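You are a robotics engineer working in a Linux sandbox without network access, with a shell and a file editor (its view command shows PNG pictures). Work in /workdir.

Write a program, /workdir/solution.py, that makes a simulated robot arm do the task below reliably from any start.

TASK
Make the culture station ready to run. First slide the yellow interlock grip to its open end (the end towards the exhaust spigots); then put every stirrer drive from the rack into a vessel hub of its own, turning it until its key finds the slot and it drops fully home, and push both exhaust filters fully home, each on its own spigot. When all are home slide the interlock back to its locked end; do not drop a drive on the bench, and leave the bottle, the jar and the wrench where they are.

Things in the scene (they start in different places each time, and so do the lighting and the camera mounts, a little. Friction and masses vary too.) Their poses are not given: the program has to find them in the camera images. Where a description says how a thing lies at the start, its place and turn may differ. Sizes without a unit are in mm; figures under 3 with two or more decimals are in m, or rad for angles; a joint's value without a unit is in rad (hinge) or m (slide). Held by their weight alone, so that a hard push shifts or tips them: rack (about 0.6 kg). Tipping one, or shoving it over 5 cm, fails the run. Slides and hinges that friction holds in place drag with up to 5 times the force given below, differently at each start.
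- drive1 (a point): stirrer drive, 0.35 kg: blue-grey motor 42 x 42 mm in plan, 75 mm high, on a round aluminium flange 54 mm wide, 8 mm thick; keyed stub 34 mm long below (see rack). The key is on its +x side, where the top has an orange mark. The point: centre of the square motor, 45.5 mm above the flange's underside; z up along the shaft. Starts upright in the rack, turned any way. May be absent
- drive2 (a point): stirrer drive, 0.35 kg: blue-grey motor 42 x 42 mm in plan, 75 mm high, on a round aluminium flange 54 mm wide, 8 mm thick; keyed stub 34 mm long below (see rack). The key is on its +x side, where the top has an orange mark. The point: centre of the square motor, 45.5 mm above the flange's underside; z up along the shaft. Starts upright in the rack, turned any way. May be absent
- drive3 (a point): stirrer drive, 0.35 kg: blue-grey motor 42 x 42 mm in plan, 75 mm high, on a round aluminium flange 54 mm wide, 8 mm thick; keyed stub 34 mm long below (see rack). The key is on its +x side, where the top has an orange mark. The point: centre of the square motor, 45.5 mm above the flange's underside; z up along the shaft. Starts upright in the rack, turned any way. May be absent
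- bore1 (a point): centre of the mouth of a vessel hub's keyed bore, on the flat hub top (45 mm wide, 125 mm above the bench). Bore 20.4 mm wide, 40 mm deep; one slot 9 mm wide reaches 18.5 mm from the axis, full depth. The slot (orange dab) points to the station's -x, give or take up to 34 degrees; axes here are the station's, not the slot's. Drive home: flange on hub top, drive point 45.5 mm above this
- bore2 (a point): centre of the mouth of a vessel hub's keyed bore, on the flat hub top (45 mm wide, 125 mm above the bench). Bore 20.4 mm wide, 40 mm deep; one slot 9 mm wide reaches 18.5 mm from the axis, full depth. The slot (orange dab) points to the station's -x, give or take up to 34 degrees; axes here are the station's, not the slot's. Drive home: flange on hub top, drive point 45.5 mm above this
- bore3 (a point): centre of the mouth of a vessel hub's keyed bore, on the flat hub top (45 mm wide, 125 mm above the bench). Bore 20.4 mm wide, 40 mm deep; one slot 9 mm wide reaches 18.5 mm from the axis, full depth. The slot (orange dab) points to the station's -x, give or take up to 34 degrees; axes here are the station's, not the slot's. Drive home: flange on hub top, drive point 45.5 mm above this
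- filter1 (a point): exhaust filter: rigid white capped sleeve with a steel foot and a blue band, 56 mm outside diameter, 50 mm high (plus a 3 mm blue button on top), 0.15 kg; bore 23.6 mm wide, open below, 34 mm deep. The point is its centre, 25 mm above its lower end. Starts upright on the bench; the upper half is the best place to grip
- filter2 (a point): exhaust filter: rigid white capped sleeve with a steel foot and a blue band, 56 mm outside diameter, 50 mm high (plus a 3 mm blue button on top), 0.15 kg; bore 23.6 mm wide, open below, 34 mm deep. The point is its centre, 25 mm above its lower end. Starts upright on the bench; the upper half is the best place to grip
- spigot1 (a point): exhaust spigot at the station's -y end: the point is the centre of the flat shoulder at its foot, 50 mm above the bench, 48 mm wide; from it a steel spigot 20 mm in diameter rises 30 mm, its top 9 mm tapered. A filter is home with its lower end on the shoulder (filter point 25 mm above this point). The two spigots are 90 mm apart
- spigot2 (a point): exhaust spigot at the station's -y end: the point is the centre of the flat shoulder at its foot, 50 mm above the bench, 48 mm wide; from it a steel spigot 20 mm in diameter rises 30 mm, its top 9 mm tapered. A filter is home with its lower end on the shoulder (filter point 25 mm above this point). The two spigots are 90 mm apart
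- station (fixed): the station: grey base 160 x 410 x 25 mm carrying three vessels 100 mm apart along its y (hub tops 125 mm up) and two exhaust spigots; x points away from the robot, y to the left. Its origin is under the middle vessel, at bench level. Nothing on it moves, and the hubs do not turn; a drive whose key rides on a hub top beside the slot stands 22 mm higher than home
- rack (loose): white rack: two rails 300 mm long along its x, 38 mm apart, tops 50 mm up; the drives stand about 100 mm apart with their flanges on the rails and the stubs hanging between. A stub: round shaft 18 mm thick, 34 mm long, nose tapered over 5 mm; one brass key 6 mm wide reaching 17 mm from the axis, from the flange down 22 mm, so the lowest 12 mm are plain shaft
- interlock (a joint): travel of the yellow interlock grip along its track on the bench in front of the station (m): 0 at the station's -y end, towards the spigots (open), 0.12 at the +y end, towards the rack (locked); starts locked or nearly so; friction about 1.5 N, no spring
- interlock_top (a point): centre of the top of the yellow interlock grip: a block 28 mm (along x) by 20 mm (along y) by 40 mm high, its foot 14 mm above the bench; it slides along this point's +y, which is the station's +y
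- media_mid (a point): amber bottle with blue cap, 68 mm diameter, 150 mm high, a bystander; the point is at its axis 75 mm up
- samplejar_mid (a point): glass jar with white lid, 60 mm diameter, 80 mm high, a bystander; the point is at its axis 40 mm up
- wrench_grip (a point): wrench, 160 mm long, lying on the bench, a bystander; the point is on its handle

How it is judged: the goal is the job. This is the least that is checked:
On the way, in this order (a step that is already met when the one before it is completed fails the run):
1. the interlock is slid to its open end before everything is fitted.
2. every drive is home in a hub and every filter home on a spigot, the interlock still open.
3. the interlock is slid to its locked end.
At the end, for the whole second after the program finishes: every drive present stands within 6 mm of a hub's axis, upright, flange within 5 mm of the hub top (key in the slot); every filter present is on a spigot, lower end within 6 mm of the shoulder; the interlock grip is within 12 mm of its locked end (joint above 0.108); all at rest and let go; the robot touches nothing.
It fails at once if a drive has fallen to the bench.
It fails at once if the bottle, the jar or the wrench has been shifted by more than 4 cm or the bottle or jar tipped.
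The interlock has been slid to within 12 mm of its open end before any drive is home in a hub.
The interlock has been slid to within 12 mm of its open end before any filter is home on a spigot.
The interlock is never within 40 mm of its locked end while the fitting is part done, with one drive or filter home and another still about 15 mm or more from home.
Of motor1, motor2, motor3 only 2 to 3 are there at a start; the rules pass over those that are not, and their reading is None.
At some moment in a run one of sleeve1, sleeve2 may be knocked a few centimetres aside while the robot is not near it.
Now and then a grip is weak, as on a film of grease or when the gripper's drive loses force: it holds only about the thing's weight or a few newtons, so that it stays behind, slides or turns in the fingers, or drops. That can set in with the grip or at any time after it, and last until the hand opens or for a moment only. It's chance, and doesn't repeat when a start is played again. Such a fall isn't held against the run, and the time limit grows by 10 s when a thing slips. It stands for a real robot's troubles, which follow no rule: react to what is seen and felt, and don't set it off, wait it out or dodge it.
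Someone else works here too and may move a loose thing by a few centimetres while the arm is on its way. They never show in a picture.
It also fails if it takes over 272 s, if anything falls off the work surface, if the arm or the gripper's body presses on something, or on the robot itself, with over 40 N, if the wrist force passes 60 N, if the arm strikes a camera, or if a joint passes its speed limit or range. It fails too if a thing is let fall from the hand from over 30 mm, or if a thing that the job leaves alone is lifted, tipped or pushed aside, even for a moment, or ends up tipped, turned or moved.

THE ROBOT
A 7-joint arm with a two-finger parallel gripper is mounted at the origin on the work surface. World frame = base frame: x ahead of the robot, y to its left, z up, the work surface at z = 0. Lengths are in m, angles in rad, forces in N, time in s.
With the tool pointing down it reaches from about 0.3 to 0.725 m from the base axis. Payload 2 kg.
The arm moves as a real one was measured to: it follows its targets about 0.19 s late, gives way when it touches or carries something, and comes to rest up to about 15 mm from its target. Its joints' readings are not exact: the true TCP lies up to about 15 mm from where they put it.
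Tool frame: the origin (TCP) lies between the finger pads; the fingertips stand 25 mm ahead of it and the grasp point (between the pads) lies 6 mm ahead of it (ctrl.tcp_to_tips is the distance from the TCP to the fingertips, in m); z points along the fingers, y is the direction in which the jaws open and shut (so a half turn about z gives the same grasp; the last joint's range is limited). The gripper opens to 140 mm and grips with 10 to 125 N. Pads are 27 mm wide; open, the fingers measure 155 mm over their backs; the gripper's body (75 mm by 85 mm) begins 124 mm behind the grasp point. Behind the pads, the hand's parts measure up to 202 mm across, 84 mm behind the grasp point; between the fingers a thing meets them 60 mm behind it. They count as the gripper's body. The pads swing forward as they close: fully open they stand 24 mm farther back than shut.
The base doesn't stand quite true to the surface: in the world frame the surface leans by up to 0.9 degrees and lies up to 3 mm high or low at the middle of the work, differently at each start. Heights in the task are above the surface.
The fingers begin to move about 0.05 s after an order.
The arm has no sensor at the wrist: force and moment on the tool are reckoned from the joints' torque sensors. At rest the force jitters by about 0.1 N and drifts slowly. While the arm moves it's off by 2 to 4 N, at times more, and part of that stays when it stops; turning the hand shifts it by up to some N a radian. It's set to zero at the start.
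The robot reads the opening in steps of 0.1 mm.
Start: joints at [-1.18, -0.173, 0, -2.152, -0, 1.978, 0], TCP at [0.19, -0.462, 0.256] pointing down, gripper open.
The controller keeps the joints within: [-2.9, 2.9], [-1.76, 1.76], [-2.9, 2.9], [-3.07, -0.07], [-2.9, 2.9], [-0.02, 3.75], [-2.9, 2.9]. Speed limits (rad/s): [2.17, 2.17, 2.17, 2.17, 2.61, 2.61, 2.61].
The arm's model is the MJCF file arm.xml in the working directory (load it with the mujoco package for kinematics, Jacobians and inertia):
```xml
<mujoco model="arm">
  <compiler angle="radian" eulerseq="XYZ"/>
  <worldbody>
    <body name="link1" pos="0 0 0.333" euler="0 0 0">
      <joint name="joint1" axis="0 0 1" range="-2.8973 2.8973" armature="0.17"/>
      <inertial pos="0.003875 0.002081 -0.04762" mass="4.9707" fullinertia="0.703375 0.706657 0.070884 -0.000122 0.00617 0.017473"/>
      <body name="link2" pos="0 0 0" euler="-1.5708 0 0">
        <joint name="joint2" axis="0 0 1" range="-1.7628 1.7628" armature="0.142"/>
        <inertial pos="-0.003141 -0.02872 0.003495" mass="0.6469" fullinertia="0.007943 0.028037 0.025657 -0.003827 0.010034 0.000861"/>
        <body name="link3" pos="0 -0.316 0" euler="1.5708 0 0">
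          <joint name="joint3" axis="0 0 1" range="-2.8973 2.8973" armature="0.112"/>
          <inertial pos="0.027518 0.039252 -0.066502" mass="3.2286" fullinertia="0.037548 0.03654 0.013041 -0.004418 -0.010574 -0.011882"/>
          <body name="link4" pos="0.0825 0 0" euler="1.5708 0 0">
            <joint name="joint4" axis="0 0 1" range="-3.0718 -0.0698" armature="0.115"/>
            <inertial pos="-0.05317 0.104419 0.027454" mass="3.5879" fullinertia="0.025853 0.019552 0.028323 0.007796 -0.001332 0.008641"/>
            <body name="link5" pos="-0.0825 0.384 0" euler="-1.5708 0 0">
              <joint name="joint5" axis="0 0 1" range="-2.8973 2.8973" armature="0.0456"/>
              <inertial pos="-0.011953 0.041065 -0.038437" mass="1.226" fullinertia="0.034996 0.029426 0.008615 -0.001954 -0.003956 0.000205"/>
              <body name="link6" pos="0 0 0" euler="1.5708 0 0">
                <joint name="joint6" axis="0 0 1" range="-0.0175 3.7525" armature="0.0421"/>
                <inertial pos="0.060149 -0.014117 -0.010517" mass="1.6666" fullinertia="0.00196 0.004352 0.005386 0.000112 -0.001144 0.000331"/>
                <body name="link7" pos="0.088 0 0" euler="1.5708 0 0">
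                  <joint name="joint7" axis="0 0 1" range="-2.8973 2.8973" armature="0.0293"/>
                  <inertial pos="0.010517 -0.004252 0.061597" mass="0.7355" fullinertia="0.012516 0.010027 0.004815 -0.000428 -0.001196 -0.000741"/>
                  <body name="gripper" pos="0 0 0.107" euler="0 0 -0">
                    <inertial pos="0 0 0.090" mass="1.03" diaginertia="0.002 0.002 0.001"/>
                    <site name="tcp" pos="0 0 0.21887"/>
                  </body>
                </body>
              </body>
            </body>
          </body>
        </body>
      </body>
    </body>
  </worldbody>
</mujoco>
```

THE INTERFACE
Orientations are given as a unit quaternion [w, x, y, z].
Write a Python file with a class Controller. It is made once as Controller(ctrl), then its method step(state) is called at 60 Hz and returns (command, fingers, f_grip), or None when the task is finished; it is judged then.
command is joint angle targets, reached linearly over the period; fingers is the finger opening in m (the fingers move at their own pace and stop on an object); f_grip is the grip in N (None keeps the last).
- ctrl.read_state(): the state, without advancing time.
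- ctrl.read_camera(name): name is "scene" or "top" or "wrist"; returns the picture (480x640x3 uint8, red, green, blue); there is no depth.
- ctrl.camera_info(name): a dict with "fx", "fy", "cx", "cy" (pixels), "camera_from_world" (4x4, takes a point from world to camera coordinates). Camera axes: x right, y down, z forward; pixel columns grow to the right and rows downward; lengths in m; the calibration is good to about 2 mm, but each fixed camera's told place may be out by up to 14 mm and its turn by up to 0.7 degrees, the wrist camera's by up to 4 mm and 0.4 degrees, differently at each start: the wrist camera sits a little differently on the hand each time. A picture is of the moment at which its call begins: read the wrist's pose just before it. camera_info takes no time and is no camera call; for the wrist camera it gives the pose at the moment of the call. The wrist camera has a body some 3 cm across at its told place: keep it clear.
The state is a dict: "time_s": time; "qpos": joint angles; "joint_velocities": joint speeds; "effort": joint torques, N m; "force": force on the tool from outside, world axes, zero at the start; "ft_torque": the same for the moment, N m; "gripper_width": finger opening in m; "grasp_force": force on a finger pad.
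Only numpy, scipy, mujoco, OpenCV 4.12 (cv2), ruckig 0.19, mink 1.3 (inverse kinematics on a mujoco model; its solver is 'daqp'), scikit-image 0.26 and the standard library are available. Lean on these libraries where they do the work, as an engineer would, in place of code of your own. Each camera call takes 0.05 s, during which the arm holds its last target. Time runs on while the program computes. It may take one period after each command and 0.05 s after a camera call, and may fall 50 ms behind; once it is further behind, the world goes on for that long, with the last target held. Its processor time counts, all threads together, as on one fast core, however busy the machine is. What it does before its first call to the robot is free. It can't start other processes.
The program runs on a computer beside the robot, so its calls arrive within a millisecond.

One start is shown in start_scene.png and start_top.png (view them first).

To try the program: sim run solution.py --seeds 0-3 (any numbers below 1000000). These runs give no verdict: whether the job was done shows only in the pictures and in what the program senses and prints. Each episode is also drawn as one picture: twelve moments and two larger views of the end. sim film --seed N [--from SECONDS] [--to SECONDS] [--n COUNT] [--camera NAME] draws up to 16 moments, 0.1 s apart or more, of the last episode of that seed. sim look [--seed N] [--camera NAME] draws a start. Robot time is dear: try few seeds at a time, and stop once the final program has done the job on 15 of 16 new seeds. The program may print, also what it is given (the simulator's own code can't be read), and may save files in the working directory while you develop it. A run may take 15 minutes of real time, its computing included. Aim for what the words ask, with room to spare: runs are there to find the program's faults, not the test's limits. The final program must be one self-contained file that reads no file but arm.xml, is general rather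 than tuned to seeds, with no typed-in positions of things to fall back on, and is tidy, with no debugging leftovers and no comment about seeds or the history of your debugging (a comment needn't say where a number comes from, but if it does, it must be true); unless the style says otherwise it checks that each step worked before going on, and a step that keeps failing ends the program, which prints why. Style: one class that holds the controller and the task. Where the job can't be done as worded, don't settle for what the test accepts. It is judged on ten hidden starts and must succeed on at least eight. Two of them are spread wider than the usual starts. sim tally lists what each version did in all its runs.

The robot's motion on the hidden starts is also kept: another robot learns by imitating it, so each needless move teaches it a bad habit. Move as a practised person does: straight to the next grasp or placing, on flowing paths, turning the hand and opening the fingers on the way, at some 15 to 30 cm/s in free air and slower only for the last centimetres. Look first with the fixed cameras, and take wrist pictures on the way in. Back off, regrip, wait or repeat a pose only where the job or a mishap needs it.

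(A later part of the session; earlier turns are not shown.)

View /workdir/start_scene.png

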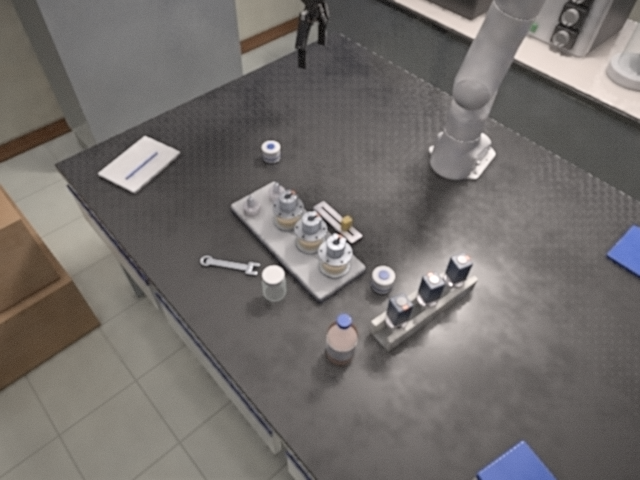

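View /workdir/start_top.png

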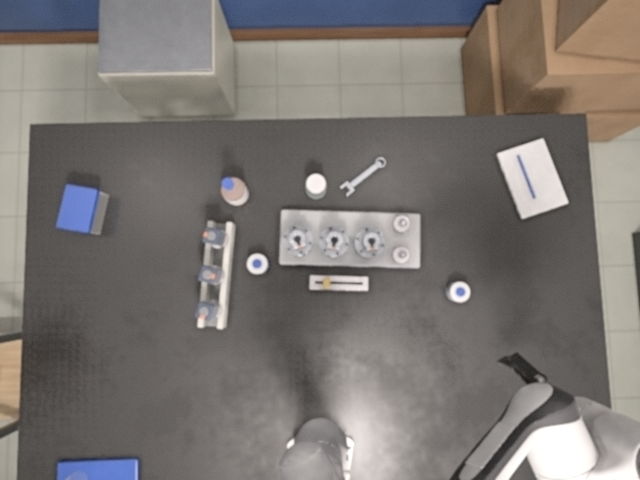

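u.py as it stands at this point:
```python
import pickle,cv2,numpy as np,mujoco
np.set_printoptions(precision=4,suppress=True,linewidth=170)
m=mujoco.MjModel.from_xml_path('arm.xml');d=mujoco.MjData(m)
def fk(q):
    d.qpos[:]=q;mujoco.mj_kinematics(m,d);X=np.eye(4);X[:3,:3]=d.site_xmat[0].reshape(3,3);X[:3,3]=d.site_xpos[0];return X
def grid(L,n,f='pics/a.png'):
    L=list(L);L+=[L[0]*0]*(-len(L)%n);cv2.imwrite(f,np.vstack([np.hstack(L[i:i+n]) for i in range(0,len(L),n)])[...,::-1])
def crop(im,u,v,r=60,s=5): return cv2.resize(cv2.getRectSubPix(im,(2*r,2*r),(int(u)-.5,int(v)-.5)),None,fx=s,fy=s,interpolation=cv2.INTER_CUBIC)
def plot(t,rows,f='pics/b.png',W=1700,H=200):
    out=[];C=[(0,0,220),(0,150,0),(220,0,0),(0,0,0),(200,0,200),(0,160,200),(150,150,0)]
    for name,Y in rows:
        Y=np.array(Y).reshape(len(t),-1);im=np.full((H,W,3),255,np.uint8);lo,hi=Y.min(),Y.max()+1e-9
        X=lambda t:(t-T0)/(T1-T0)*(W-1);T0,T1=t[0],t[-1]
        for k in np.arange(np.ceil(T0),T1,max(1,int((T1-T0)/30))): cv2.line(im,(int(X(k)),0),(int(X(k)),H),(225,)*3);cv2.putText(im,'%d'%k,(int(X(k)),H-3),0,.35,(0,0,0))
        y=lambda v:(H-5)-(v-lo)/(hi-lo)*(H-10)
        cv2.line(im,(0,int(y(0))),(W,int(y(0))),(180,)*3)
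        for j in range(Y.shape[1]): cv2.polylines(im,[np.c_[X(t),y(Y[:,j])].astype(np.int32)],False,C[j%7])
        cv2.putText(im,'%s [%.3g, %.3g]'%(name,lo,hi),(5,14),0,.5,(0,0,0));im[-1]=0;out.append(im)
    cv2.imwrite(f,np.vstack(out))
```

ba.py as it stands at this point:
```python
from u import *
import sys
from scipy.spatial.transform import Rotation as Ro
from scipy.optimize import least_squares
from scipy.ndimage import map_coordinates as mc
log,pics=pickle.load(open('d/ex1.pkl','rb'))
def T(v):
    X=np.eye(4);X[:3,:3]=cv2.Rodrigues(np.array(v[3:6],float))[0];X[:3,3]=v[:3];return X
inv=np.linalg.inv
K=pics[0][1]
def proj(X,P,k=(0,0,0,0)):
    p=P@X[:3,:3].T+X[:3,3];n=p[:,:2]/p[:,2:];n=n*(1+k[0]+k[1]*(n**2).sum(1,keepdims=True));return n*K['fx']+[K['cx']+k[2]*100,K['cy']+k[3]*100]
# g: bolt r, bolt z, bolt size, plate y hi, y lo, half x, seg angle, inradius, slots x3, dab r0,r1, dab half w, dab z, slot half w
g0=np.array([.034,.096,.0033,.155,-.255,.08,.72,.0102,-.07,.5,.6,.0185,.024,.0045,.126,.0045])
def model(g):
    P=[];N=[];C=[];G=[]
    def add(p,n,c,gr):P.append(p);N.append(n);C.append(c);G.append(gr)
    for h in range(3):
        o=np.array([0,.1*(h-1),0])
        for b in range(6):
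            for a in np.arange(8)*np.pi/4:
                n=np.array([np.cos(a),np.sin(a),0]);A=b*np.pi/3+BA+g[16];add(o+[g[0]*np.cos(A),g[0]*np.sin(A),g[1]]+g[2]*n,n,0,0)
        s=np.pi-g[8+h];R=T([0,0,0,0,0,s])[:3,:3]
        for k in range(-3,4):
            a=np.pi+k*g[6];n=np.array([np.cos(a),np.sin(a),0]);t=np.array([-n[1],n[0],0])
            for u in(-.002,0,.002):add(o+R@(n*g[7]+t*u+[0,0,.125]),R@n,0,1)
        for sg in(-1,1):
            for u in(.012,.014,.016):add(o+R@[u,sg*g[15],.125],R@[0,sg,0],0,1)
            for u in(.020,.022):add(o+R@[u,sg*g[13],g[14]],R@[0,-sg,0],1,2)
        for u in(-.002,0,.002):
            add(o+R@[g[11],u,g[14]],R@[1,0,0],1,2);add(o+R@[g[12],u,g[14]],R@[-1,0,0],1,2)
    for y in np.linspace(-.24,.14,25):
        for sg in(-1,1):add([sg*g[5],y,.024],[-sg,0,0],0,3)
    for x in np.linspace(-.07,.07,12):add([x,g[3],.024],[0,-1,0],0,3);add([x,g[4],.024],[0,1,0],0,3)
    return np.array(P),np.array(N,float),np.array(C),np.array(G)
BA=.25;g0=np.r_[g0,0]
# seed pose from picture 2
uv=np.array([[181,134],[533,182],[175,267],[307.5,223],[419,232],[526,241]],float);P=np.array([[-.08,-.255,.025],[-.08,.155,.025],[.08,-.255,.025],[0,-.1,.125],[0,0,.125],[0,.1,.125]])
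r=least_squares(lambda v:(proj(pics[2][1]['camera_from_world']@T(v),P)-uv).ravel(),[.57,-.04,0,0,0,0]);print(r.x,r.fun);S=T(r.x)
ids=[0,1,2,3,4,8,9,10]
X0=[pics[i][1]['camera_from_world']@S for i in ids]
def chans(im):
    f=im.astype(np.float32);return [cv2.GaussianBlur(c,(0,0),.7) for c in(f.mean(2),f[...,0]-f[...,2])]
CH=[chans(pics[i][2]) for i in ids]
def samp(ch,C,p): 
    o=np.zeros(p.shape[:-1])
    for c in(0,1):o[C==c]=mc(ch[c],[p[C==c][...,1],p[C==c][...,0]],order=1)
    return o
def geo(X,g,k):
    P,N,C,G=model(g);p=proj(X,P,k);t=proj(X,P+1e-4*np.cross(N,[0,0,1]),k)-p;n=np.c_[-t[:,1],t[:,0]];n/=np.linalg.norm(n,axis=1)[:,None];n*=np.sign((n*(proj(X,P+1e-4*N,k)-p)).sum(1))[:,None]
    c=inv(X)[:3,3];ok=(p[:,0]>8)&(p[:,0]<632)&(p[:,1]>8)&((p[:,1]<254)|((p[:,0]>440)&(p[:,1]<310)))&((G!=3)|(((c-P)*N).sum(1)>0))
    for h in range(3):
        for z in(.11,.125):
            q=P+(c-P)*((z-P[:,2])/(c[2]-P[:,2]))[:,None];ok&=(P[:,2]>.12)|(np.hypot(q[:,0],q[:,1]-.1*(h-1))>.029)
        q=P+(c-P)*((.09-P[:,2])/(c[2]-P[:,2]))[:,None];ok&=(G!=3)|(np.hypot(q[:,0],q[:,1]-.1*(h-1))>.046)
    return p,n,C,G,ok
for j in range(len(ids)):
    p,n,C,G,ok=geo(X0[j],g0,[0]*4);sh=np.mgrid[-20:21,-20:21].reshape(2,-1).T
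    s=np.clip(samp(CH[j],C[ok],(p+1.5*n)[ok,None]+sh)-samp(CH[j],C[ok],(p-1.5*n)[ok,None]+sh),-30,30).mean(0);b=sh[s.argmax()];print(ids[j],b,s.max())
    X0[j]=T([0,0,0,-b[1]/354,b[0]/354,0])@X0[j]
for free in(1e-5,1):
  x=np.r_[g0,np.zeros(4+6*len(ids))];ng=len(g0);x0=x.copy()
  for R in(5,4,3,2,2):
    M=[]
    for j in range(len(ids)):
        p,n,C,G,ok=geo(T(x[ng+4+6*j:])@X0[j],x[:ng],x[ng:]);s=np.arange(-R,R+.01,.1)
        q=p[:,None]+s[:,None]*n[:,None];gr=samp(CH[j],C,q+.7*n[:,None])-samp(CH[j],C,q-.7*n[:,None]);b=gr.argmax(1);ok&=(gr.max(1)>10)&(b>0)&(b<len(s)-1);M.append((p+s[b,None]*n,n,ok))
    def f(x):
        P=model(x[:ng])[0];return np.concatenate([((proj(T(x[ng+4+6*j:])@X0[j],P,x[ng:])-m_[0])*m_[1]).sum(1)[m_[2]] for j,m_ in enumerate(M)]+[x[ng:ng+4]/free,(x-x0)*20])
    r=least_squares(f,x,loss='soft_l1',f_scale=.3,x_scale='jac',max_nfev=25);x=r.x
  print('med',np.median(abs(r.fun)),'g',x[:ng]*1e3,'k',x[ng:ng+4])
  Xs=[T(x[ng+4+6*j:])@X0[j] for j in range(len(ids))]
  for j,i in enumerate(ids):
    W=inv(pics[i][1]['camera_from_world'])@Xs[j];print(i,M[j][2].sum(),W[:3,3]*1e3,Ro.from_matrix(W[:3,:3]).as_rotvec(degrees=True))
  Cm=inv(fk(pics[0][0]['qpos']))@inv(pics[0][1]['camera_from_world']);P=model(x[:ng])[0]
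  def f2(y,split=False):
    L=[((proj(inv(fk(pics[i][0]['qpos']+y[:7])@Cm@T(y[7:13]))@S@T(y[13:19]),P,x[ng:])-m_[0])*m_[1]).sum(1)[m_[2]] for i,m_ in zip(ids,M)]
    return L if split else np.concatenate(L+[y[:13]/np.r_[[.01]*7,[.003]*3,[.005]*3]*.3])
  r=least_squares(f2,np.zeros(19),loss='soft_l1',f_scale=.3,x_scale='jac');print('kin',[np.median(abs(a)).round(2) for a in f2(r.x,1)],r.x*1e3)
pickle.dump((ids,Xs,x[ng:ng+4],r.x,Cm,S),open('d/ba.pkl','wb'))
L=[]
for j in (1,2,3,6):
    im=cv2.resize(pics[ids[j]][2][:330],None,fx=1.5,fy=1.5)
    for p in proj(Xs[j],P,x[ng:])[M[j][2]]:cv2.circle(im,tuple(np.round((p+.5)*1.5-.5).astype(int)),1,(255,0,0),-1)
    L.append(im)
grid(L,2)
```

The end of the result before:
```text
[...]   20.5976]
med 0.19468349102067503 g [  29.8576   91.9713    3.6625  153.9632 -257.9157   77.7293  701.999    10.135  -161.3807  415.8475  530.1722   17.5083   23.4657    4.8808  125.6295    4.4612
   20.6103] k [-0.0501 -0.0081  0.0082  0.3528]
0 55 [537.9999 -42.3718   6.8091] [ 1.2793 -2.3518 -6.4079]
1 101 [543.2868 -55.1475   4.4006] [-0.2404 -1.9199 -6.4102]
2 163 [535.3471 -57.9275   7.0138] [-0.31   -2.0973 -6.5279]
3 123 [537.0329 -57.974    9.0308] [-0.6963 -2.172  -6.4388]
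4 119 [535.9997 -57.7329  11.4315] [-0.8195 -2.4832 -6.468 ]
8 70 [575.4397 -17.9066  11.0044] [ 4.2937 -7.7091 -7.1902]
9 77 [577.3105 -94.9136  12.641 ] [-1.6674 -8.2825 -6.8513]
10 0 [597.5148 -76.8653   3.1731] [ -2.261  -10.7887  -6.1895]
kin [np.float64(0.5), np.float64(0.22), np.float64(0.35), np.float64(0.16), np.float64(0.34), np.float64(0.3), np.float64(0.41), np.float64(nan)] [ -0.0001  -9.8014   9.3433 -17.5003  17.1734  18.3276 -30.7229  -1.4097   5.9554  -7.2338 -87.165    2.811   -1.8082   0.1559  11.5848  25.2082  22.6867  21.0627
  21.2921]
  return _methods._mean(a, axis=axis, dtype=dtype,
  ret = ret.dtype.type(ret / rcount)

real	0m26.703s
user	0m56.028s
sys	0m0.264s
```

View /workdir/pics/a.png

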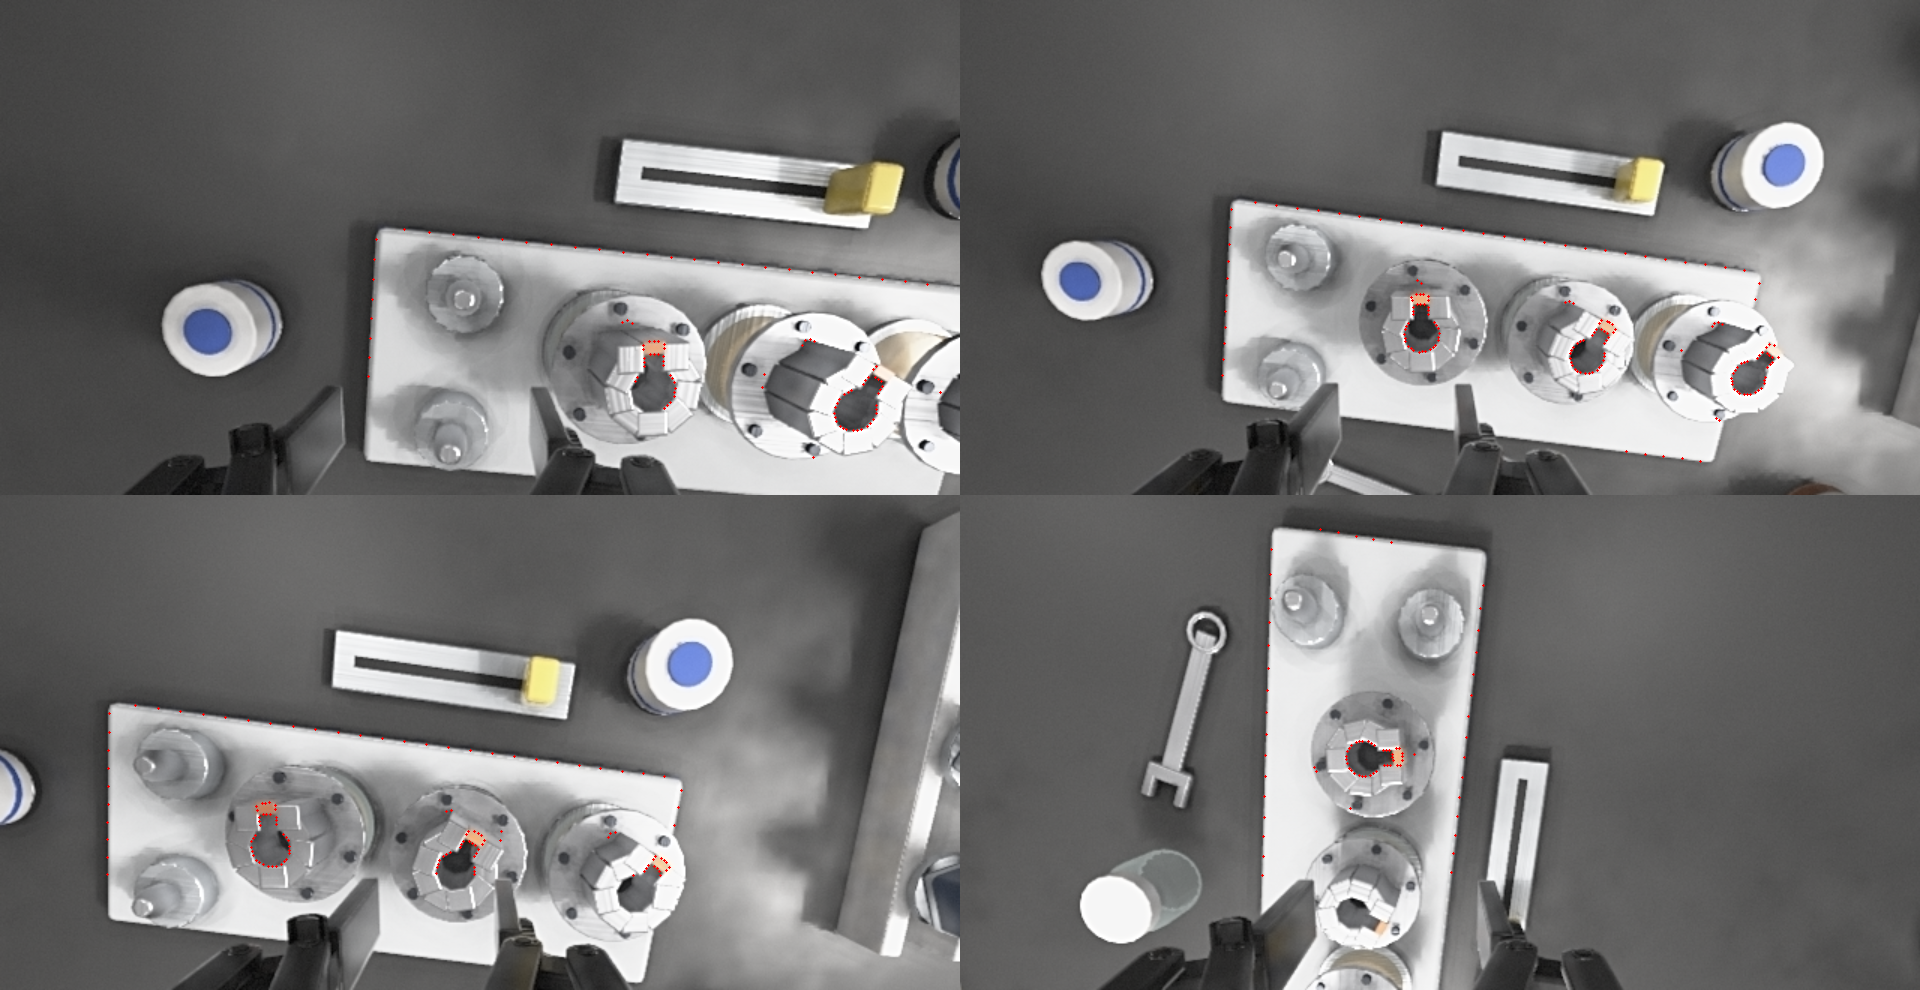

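```bash
cd /workdir; export OMP_NUM_THREADS=1 OPENBLAS_NUM_THREADS=1; sed -i 's/g0=np.r_\[g0,0\]/g0=np.r_[g0,0,.013]/; s/add(\[sg\*g\[5\],y/add([sg*g[5]+g[17],y/; s/np.linspace(-.07,.07,12)/np.linspace(-.055,.08,12)/; s/\[-.08,-.255,.025\],\[-.08,.155,.025\],\[.08,-.255,.025\]/[-.067,-.255,.025],[-.067,.155,.025],[.093,-.255,.025]/; s/g0=np.array(\[.034,.096/g0=np.array([.036,.092/; s/-.07,.5,.6,/-.16,.42,.53,/;s/BA=.25/BA=.3/;s/8,9,10\]/8,9]/' ba.py; python ba.py
```

View /workdir/pics/a.png

```text
[ 0.5682 -0.0562 -0.0069 -0.0128 -0.0519 -0.1062] [ 0.872  -0.1653  0.3583 -3.308  -0.5913  2.8257  1.6033 -3.8406 -0.9027  0.3142 -1.2658  4.1845]
0 [-6  6] 20.038316266340804
1 [1 6] 18.635907540064373
2 [-1  3] 23.74686691939019
3 [-2  2] 24.15281980341733
4 [-3  0] 20.047683612866834
8 [-1  7] 28.71171109538433
9 [ 4 -1] 28.867923374593694
med 0.2055467434107296 g [  35.8805   87.6581    3.6276  154.804  -251.9804   78.966   706.9919   10.2641 -156.2856  399.9136  530.9197   17.9587   24.0508    4.9092  125.2311    4.5035
    2.8677   14.5889] k [-0. -0. -0. -0.]
0 117 [565.045  -64.6418  -3.795 ] [-0.95   -0.0145 -6.7863]
1 157 [566.8145 -57.9573  -2.6047] [-1.2445 -0.1456 -6.6656]
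2 245 [565.528  -58.0556  -1.2615] [-0.9725 -0.1865 -6.7753]
3 162 [564.3219 -56.9872  -0.2703] [-0.8566 -0.3708 -6.6827]
4 157 [563.6312 -56.0334   1.3368] [-0.4679 -0.8262 -6.6144]
8 105 [561.867  -62.8916   2.3854] [-0.5826 -0.8435 -6.7369]
9 131 [559.9694 -58.1     -0.8772] [-1.2481 -0.0852 -6.8287]
kin [np.float64(0.29), np.float64(0.3), np.float64(0.25), np.float64(0.2), np.float64(0.32), np.float64(0.24), np.float64(0.21)] [  0.0004  15.4295   1.3527   8.382   20.3185  -9.9092 -34.7035   0.2555  -4.4822  -0.8815  -3.4153  -3.7991  -3.7613 -11.7482   6.7949   2.4356  12.2881  57.7786
  19.1221]
med 0.2072093043090138 g [  35.9014   88.1802    3.6368  155.6845 -252.8235   79.3152  707.3472   10.271  -159.5109  398.8188  523.9829   17.9315   24.0437    4.9216  125.3076    4.5129
    1.4945   14.6825] k [-0.0138 -0.0012 -0.0322 -0.0427]
0 116 [571.0631 -62.8022   1.4143] [-0.7206 -0.7515 -6.6693]
1 156 [570.3129 -54.6027   1.2851] [-0.8721 -0.6146 -6.6584]
2 243 [569.3544 -54.4877   3.7356] [-0.6708 -0.672  -6.7618]
3 162 [567.7475 -53.9998   4.7221] [-0.6927 -0.771  -6.673 ]
4 157 [567.3025 -53.1227   6.4941] [-0.3854 -1.382  -6.6115]
8 104 [565.9916 -67.6521   8.2752] [-1.4349 -1.3734 -6.6879]
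9 132 [555.9347 -54.1808   5.2935] [-0.8484  0.2674 -6.7007]
kin [np.float64(0.31), np.float64(0.39), np.float64(0.31), np.float64(0.23), np.float64(0.3), np.float64(0.17), np.float64(0.23)] [ -0.0004   8.3244  13.2836  -4.0468  28.5542  -0.1314 -43.7093  -0.5441  -1.9493 -11.705    6.3199 -10.1366  -4.2068 -11.0441  16.3668  17.2178  16.9228  51.6058
  35.1988]
```

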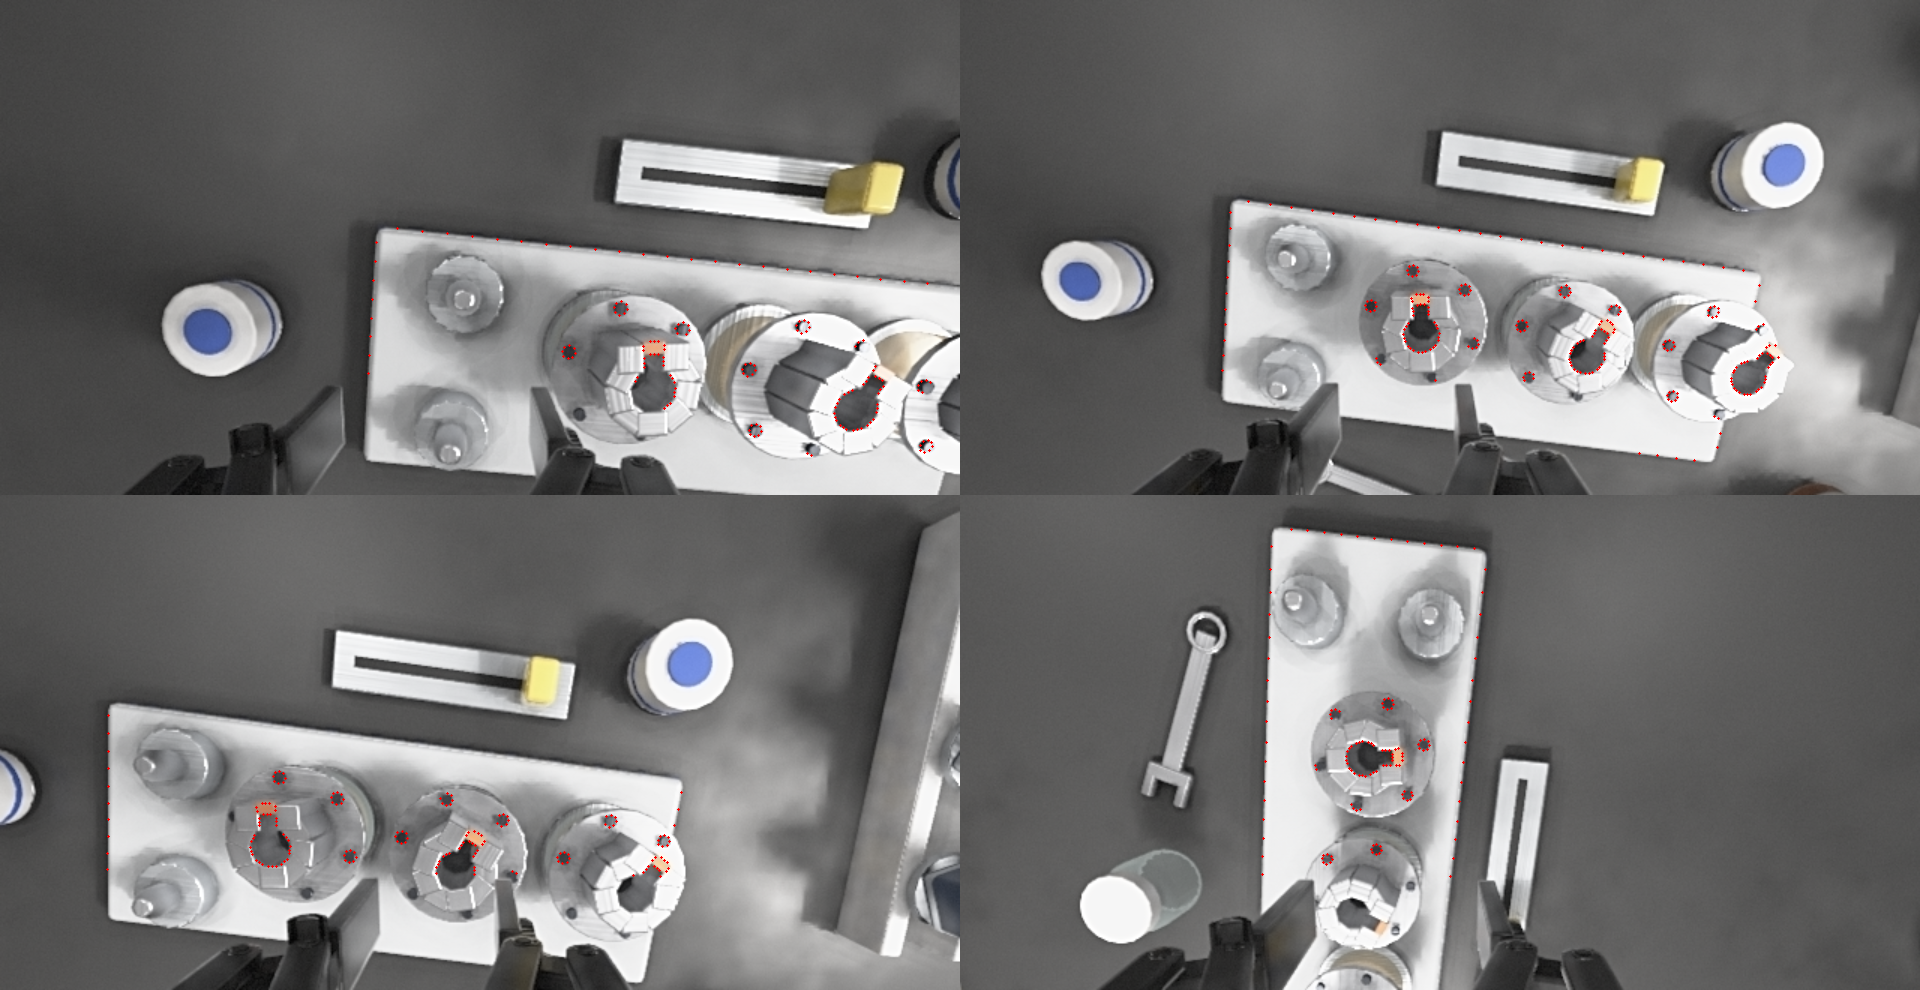

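```bash
cd /workdir; cat > v6.py <<'E'
from u import *
inv=np.linalg.inv
log,pics=pickle.load(open('d/ex1.pkl','rb'));ids,Xs,k,y,Cm,S=pickle.load(open('d/ba.pkl','rb'));K=pics[0][1]
def T(v):
    X=np.eye(4);X[:3,:3]=cv2.Rodrigues(np.array(v[3:6],float))[0];X[:3,3]=v[:3];return X
def proj(X,P,k=(0,0,0,0)):
    p=P@X[:3,:3].T+X[:3,3];n=p[:,:2]/p[:,2:];n=n*(1+k[0]+k[1]*(n**2).sum(1,keepdims=True));return n*K['fx']+[K['cx']+k[2]*100,K['cy']+k[3]*100]
def rect(i,X,c,h,k=k,gain=1):
    a=np.linspace(-h,h,451);x,yy=np.meshgrid(a,a);P=np.c_[x.ravel()+c[0],yy.ravel()+c[1],np.full(x.size,c[2])]
    im=cv2.remap(pics[i][2],proj(X,P,k).reshape(451,451,2).astype(np.float32),None,cv2.INTER_CUBIC);im=cv2.convertScaleAbs(im,alpha=gain)
    for u in np.arange(-.1,.101,.01):
        for v in np.arange(-.1,.101,.01): cv2.circle(im,(int(round(225+u/h*225)),int(round(225+v/h*225))),2 if abs(u)+abs(v)<1e-6 else 1,(255,0,0),-1)
    return im
L=[]
for c in([-.03,-.2,.08],[.06,-.2,.08]):
    for j in(1,2,3,6):L.append(rect(ids[j],Xs[j],c,.035))
L+=[rect(3,Xs[3],[-.115,-.01,.012],.1),rect(8,Xs[5],[-.115,-.01,.012],.1),rect(2,Xs[2],[-.115,.04,.054],.035),rect(4,Xs[4],[-.115,.04,.054],.035)]
for i,z in((1,.021),(3,.024),(4,.025),(9,.022)):L.append(rect(i,inv(Cm),[0,0,z],.06,(0,0,0,0),1.3))
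grid(L,4)
E
python v6.py
```

View /workdir/pics/a.png

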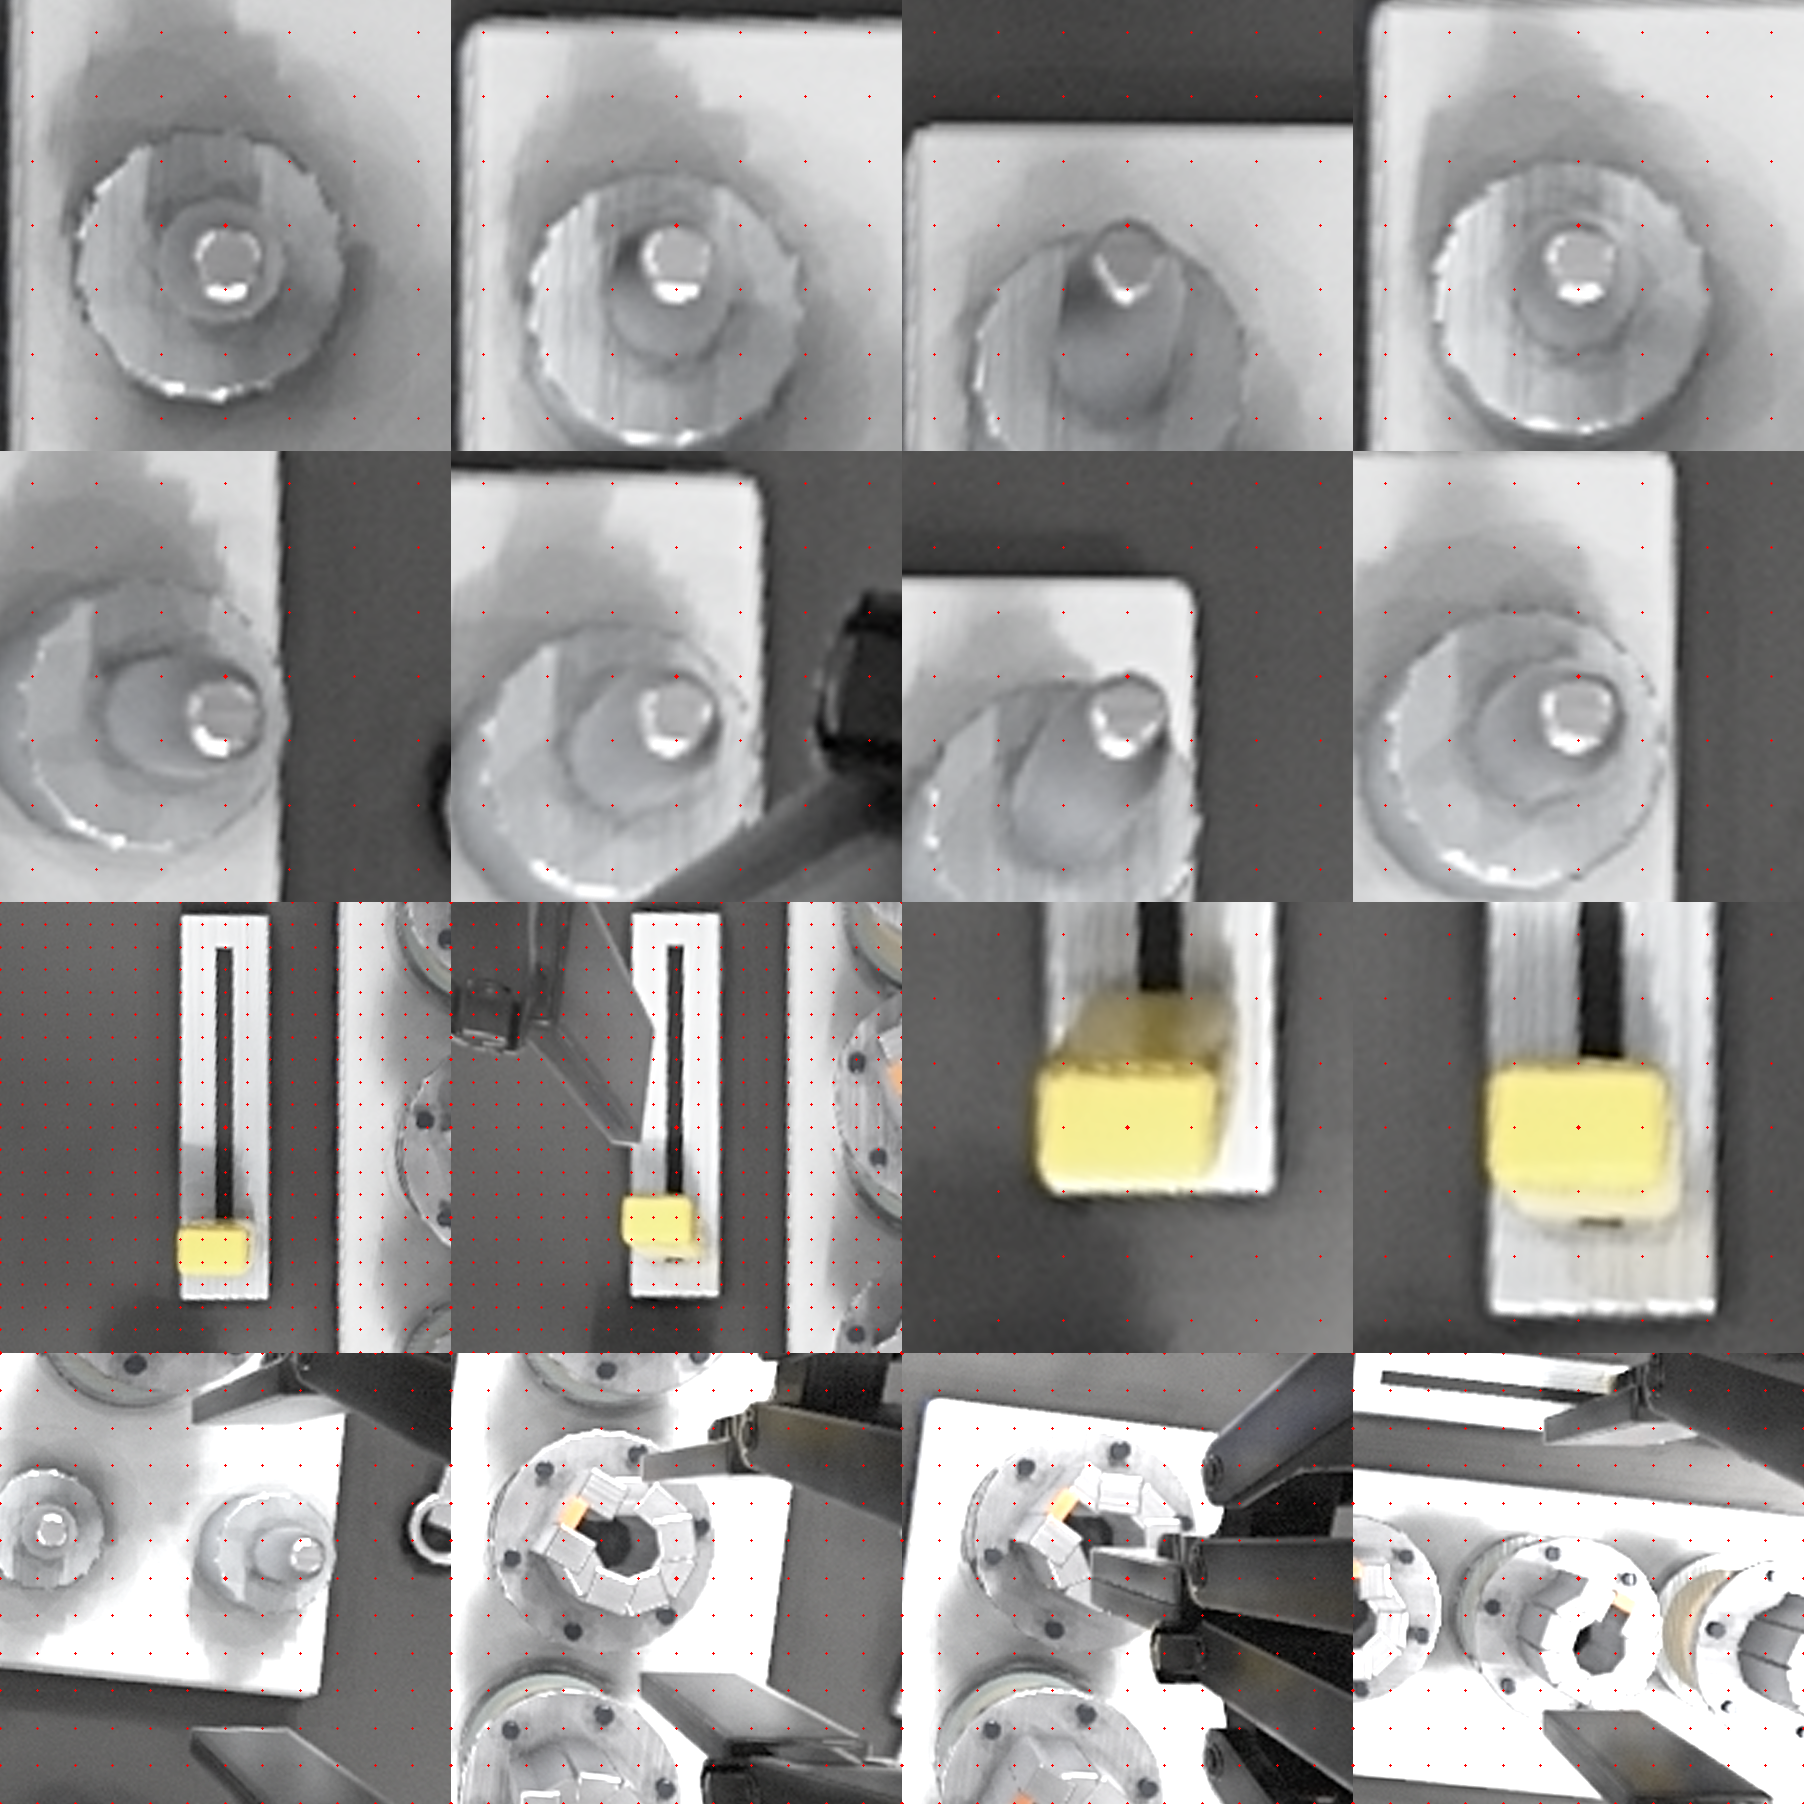

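```bash
cd /workdir; export OMP_NUM_THREADS=1 OPENBLAS_NUM_THREADS=1; cat > sv.py <<'E'
from u import *
import itertools,ruckig
from scipy.spatial.transform import Rotation as Ro
KQ=np.array([40,30,50,25,35,25,10.]);DQ=np.array([4,6,5,5,3,2,1.]);KX=np.array([400]*3+[15.]*3);DX=np.array([37]*3+[2.]*3);FR=np.array([.8,1.3,.8,1.05,.7,.62,.45])
def KD(m,d):
    J=np.zeros((6,7));mujoco.mj_jacBody(m,d,J[:3],J[3:],m.nbody-1);return J.T*KX@J+np.diag(KQ),J.T*DX@J+np.diag(DQ)
class Plant:
    def __init__(s,q,fr,bias):
        s.m=mujoco.MjModel.from_xml_path('arm.xml');s.m.opt.gravity[:]=0;s.m.opt.timestep=1/480;s.m.dof_frictionloss[:]=fr;s.m.opt.noslip_iterations=5;s.d=mujoco.MjData(s.m);s.d.qpos[:]=q;mujoco.mj_forward(s.m,s.d);s.buf=[q]*35;s.last=q;s.b=bias
    def step(s,c):
        K,D=KD(s.m,s.d)
        for k in range(8):
            s.buf.append(s.last+(c-s.last)*(k+1)/8);s.d.qfrc_applied[:]=K@(s.buf.pop(0)-s.d.qpos)-D@s.d.qvel-s.b;mujoco.mj_step(s.m,s.d)
        s.last=c;return s.d.qpos.copy()
B=np.array([0,.9,0,-.6,0,.07,0])
if __name__=='__main__':
  log,pics=pickle.load(open('d/ex1.pkl','rb'));q0=log[0][0]['qpos'];p=Plant(q0,FR,B)
  E=[]
  for a,b in zip(log,log[1:]):
    for _ in range(round((b[0]['time_s']-a[0]['time_s'])*60)):q=p.step(a[1])
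    E.append(fk(q)[:3,3]-fk(b[0]['qpos'])[:3,3])
  print('model rms mm',np.std(E,axis=0)*1e3)
  def ik(q,x):
    R=Ro.from_euler('ZYX',[x[3],0,np.pi]).as_matrix();R=Ro.from_rotvec([x[4],0,0]).as_matrix()@R
    for _ in range(3):
        X=fk(q);mujoco.mj_comPos(m,d);J=np.zeros((6,7));mujoco.mj_jacSite(m,d,J[:3],J[3:],0);J[:,2]=0;q=q+np.linalg.pinv(J)@np.r_[x[:3]-X[:3,3],Ro.from_matrix(R@X[:3,:3].T).as_rotvec()]
    return q
  mj=lambda u:(lambda u:u**3*(10-15*u+6*u*u))(np.clip(u,0,1))
  cases=[];rng=np.random.default_rng(0)
  for c in range(8):
    a=np.array([rng.uniform(.38,.6),.3,.11,rng.uniform(-1,1),.02]);b=np.array([rng.uniform(.5,.6),rng.uniform(-.2,.05),.26,rng.uniform(-1,1),.02]);q=q0
    for u in np.linspace(0,1,40):q=ik(q,np.array([.19,-.46,.256,-1.18,0])*(1-u)+a*u)
    Q=[]
    for t in np.arange(0,4,1/60):
        x=a+(b-a)*mj((t-.8)/1.8);x[2]=a[2]+.15*mj((t-.1)/1.)-.055*mj((t-2.3)/1.4);q=ik(q,x);Q.append(q)
    cases.append((np.array(Q),FR*rng.uniform(.7,1.3,7),B*rng.uniform(-.7,.7)))
  tip=lambda q:(fk(q)@[0,0,.09,1])[:3]
  for kp,ki,ff,fe,e0 in [(0,0,1,0,1),(0,3,1,0,1),(.5,3,1,0,1),(.5,5,1,0,1),(1,4,1,0,1),(1,6,1,0,1),(.5,3,1,.5,.002),(.5,4,1,.5,.004),(.3,3,1,.7,.002),(.5,3,1,.4,.001),(.7,4,.9,.6,.003),(.7,2,1,.6,.003)]:
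   for kd in (0,.05,.1):
    R=[]
    for Q,fr,b in cases:
        p=Plant(Q[0],fr,b);q=Q[0];I=np.zeros(7);V=np.gradient(Q,axis=0)*60;A=np.gradient(V,axis=0)*60;E=[];ep=np.zeros(7)
        for k in range(len(Q)):
            qr=.6*Q[max(k-5,0)]+.4*Q[max(k-6,0)];e=qr-q;E.append(tip(qr)-tip(q))
            d.qpos[:]=Q[k];mujoco.mj_forward(m,d);K,D=KD(m,d);Ma=np.zeros(7);mujoco.mj_mulM(m,d,Ma,A[k]);I+=ki*K@e/60
            s=np.tanh(V[k]/.01)
            q=p.step(Q[k]+kp*e+kd*(e-ep)*60+np.linalg.solve(K,D@V[k]+Ma+I+FR*(ff*s+fe*(1-abs(s))*np.tanh(e/e0))));ep=e
        E=np.array(E)*1e3;R.append([np.linalg.norm(E,axis=1).max(),np.linalg.norm(E[175:195,:2],axis=1).max(),np.linalg.norm(E[-10:],axis=1).max()])
    print(kp,ki,kd,ff,fe,e0,np.mean(R,0).round(2),np.max(R,0).round(2))
E
python sv.py
cat > v7.py <<'E'
exec(open('v6.py').read().split('L=[]')[0])
def at(i,u,v,z):
    X=inv(fk(pics[i][0]['qpos']+y[:7])@Cm@T(y[7:13]))@S@T(y[13:19]);W=inv(X);r=W[:3,:3]@[(u-K['cx']-k[2]*100)/K['fx']/(1+k[0]),(v-K['cy']-k[3]*100)/K['fx']/(1+k[0]),1];return rect(i,X,W[:3,3]+r*(z-W[2,3])/r[2],.035)
grid([at(7,210,203,.135),at(6,269,254,.135),at(6,375,196,.135),at(4,602,287,.135),at(1,139,220,.053),at(4,358,110,.053),at(2,549,109,.053),at(3,460,112,.053)],4)
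E
python v7.py
```

View /workdir/pics/a.png

```text
model rms mm [0.893  0.9056 0.8997]
0 0 0 1 0 1 [3.66 1.16 2.36] [4.25 1.74 3.78]
0 0 0.05 1 0 1 [3.46 1.16 2.35] [3.89 1.77 3.73]
0 0 0.1 1 0 1 [3.37 1.2  2.38] [3.78 1.84 3.71]
0 3 0 1 0 1 [3.33 1.65 1.16] [4.4  2.79 1.67]
0 3 0.05 1 0 1 [2.85 1.45 0.75] [3.55 2.43 1.09]
0 3 0.1 1 0 1 [2.7  1.54 0.6 ] [3.24 2.58 0.74]
0.5 3 0 1 0 1 [2.55 0.92 0.75] [3.21 1.43 1.1 ]
0.5 3 0.05 1 0 1 [2.2  0.93 0.67] [2.61 1.5  0.92]
0.5 3 0.1 1 0 1 [2.1  1.1  0.62] [2.58 1.71 0.86]
0.5 5 0 1 0 1 [2.81 1.41 1.  ] [4.13 2.34 1.51]
0.5 5 0.05 1 0 1 [2.2  1.08 0.99] [2.68 1.77 1.45]
0.5 5 0.1 1 0 1 [2.05 1.1  0.98] [2.39 1.55 1.48]
1 4 0 1 0 1 [2.42 1.1  0.78] [3.4  1.42 1.21]
1 4 0.05 1 0 1 [1.96 0.75 0.68] [2.41 1.15 0.92]
1 4 0.1 1 0 1 [2.   0.98 0.68] [2.82 1.34 0.94]
1 6 0 1 0 1 [3.67 1.57 1.25] [4.63 2.56 2.41]
1 6 0.05 1 0 1 [1.99 0.81 0.8 ] [2.52 1.05 1.11]
1 6 0.1 1 0 1 [2.01 0.93 0.84] [2.52 1.2  1.2 ]
0.5 3 0 1 0.5 0.002 [2.58 0.85 0.72] [3.25 1.49 0.96]
0.5 3 0.05 1 0.5 0.002 [2.22 0.9  0.67] [2.61 1.57 0.92]
0.5 3 0.1 1 0.5 0.002 [2.12 1.04 0.61] [2.77 1.71 0.96]
0.5 4 0 1 0.5 0.004 [2.64 0.94 0.79] [3.74 1.47 1.12]
0.5 4 0.05 1 0.5 0.004 [2.21 0.86 0.72] [2.71 1.37 0.92]
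0.5 4 0.1 1 0.5 0.004 [2.1  1.01 0.68] [2.49 1.4  0.93]
0.3 3 0 1 0.7 0.002 [2.76 1.01 0.72] [3.49 1.78 0.95]
0.3 3 0.05 1 0.7 0.002 [2.4  1.01 0.69] [2.8  1.87 1.02]
0.3 3 0.1 1 0.7 0.002 [2.29 1.14 0.58] [2.95 1.93 0.77]
0.5 3 0 1 0.4 0.001 [2.55 0.85 0.71] [3.26 1.49 0.94]
0.5 3 0.05 1 0.4 0.001 [2.21 0.9  0.66] [2.61 1.58 0.92]
0.5 3 0.1 1 0.4 0.001 [2.12 1.04 0.6 ] [2.78 1.69 0.94]
0.7 4 0 0.9 0.6 0.003 [2.58 0.95 0.72] [3.99 1.54 1.06]
0.7 4 0.05 0.9 0.6 0.003 [2.15 0.83 0.72] [2.85 1.3  1.04]
0.7 4 0.1 0.9 0.6 0.003 [2.04 0.98 0.71] [2.31 1.45 1.08]
0.7 2 0 1 0.6 0.003 [2.38 0.9  0.71] [2.9  1.43 1.19]
0.7 2 0.05 1 0.6 0.003 [2.09 0.9  0.7 ] [2.57 1.49 0.98]
0.7 2 0.1 1 0.6 0.003 [2.05 1.05 0.65] [2.89 1.85 0.89]
```

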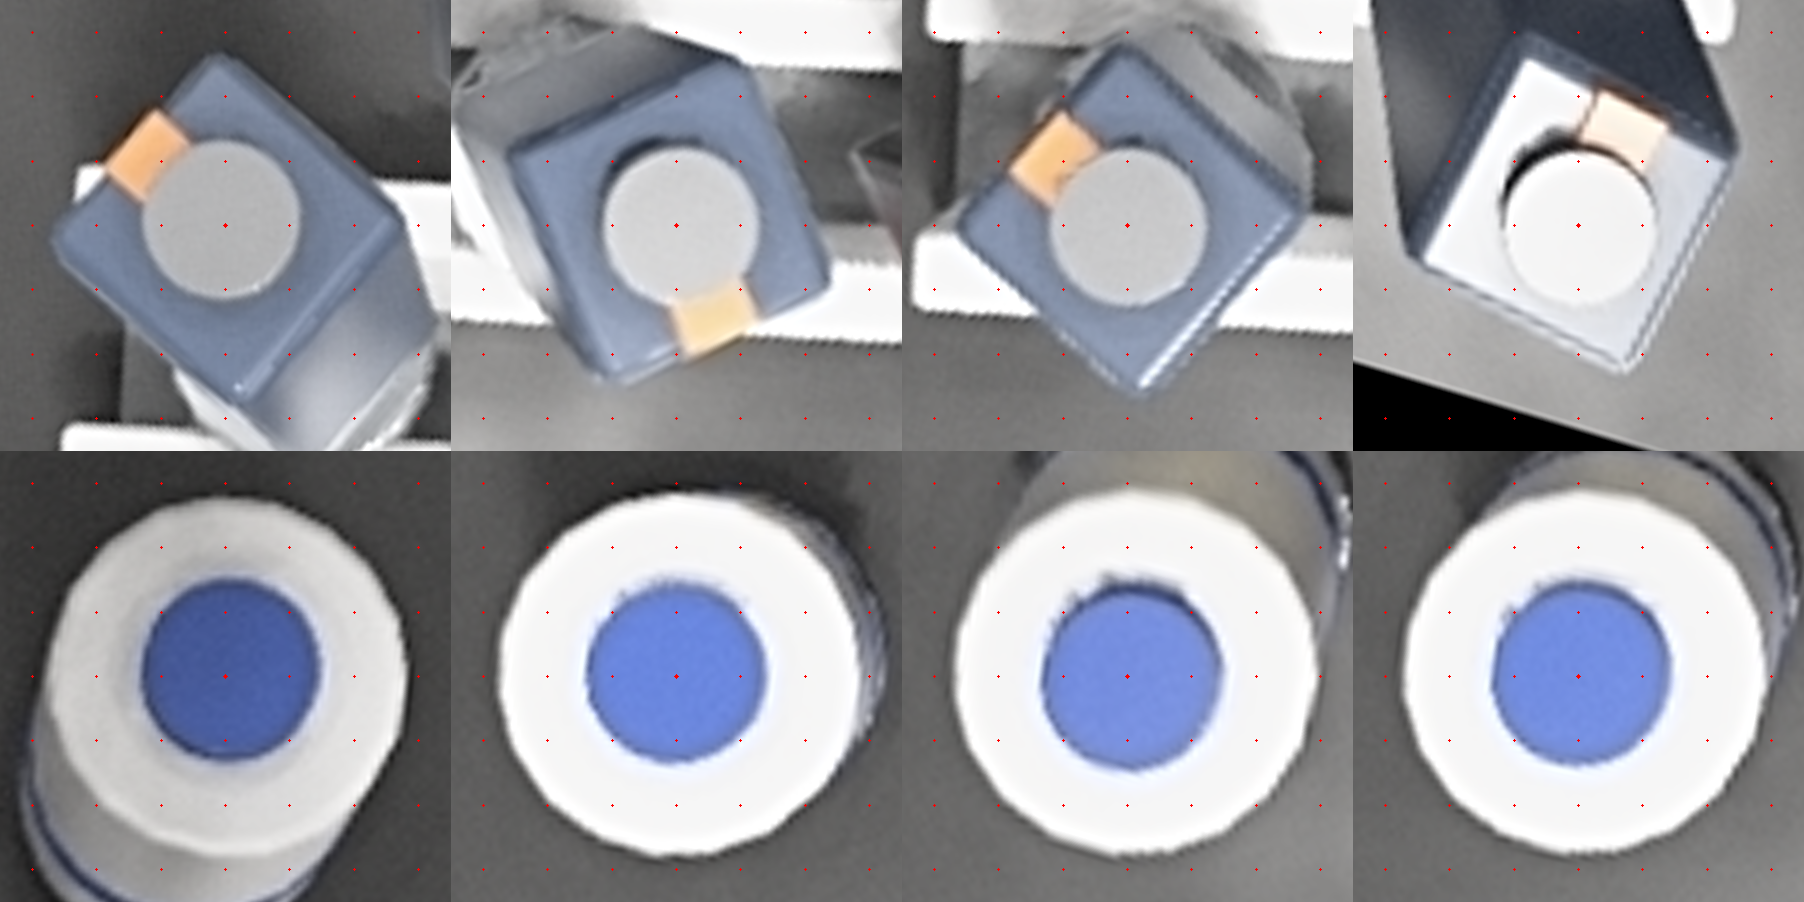

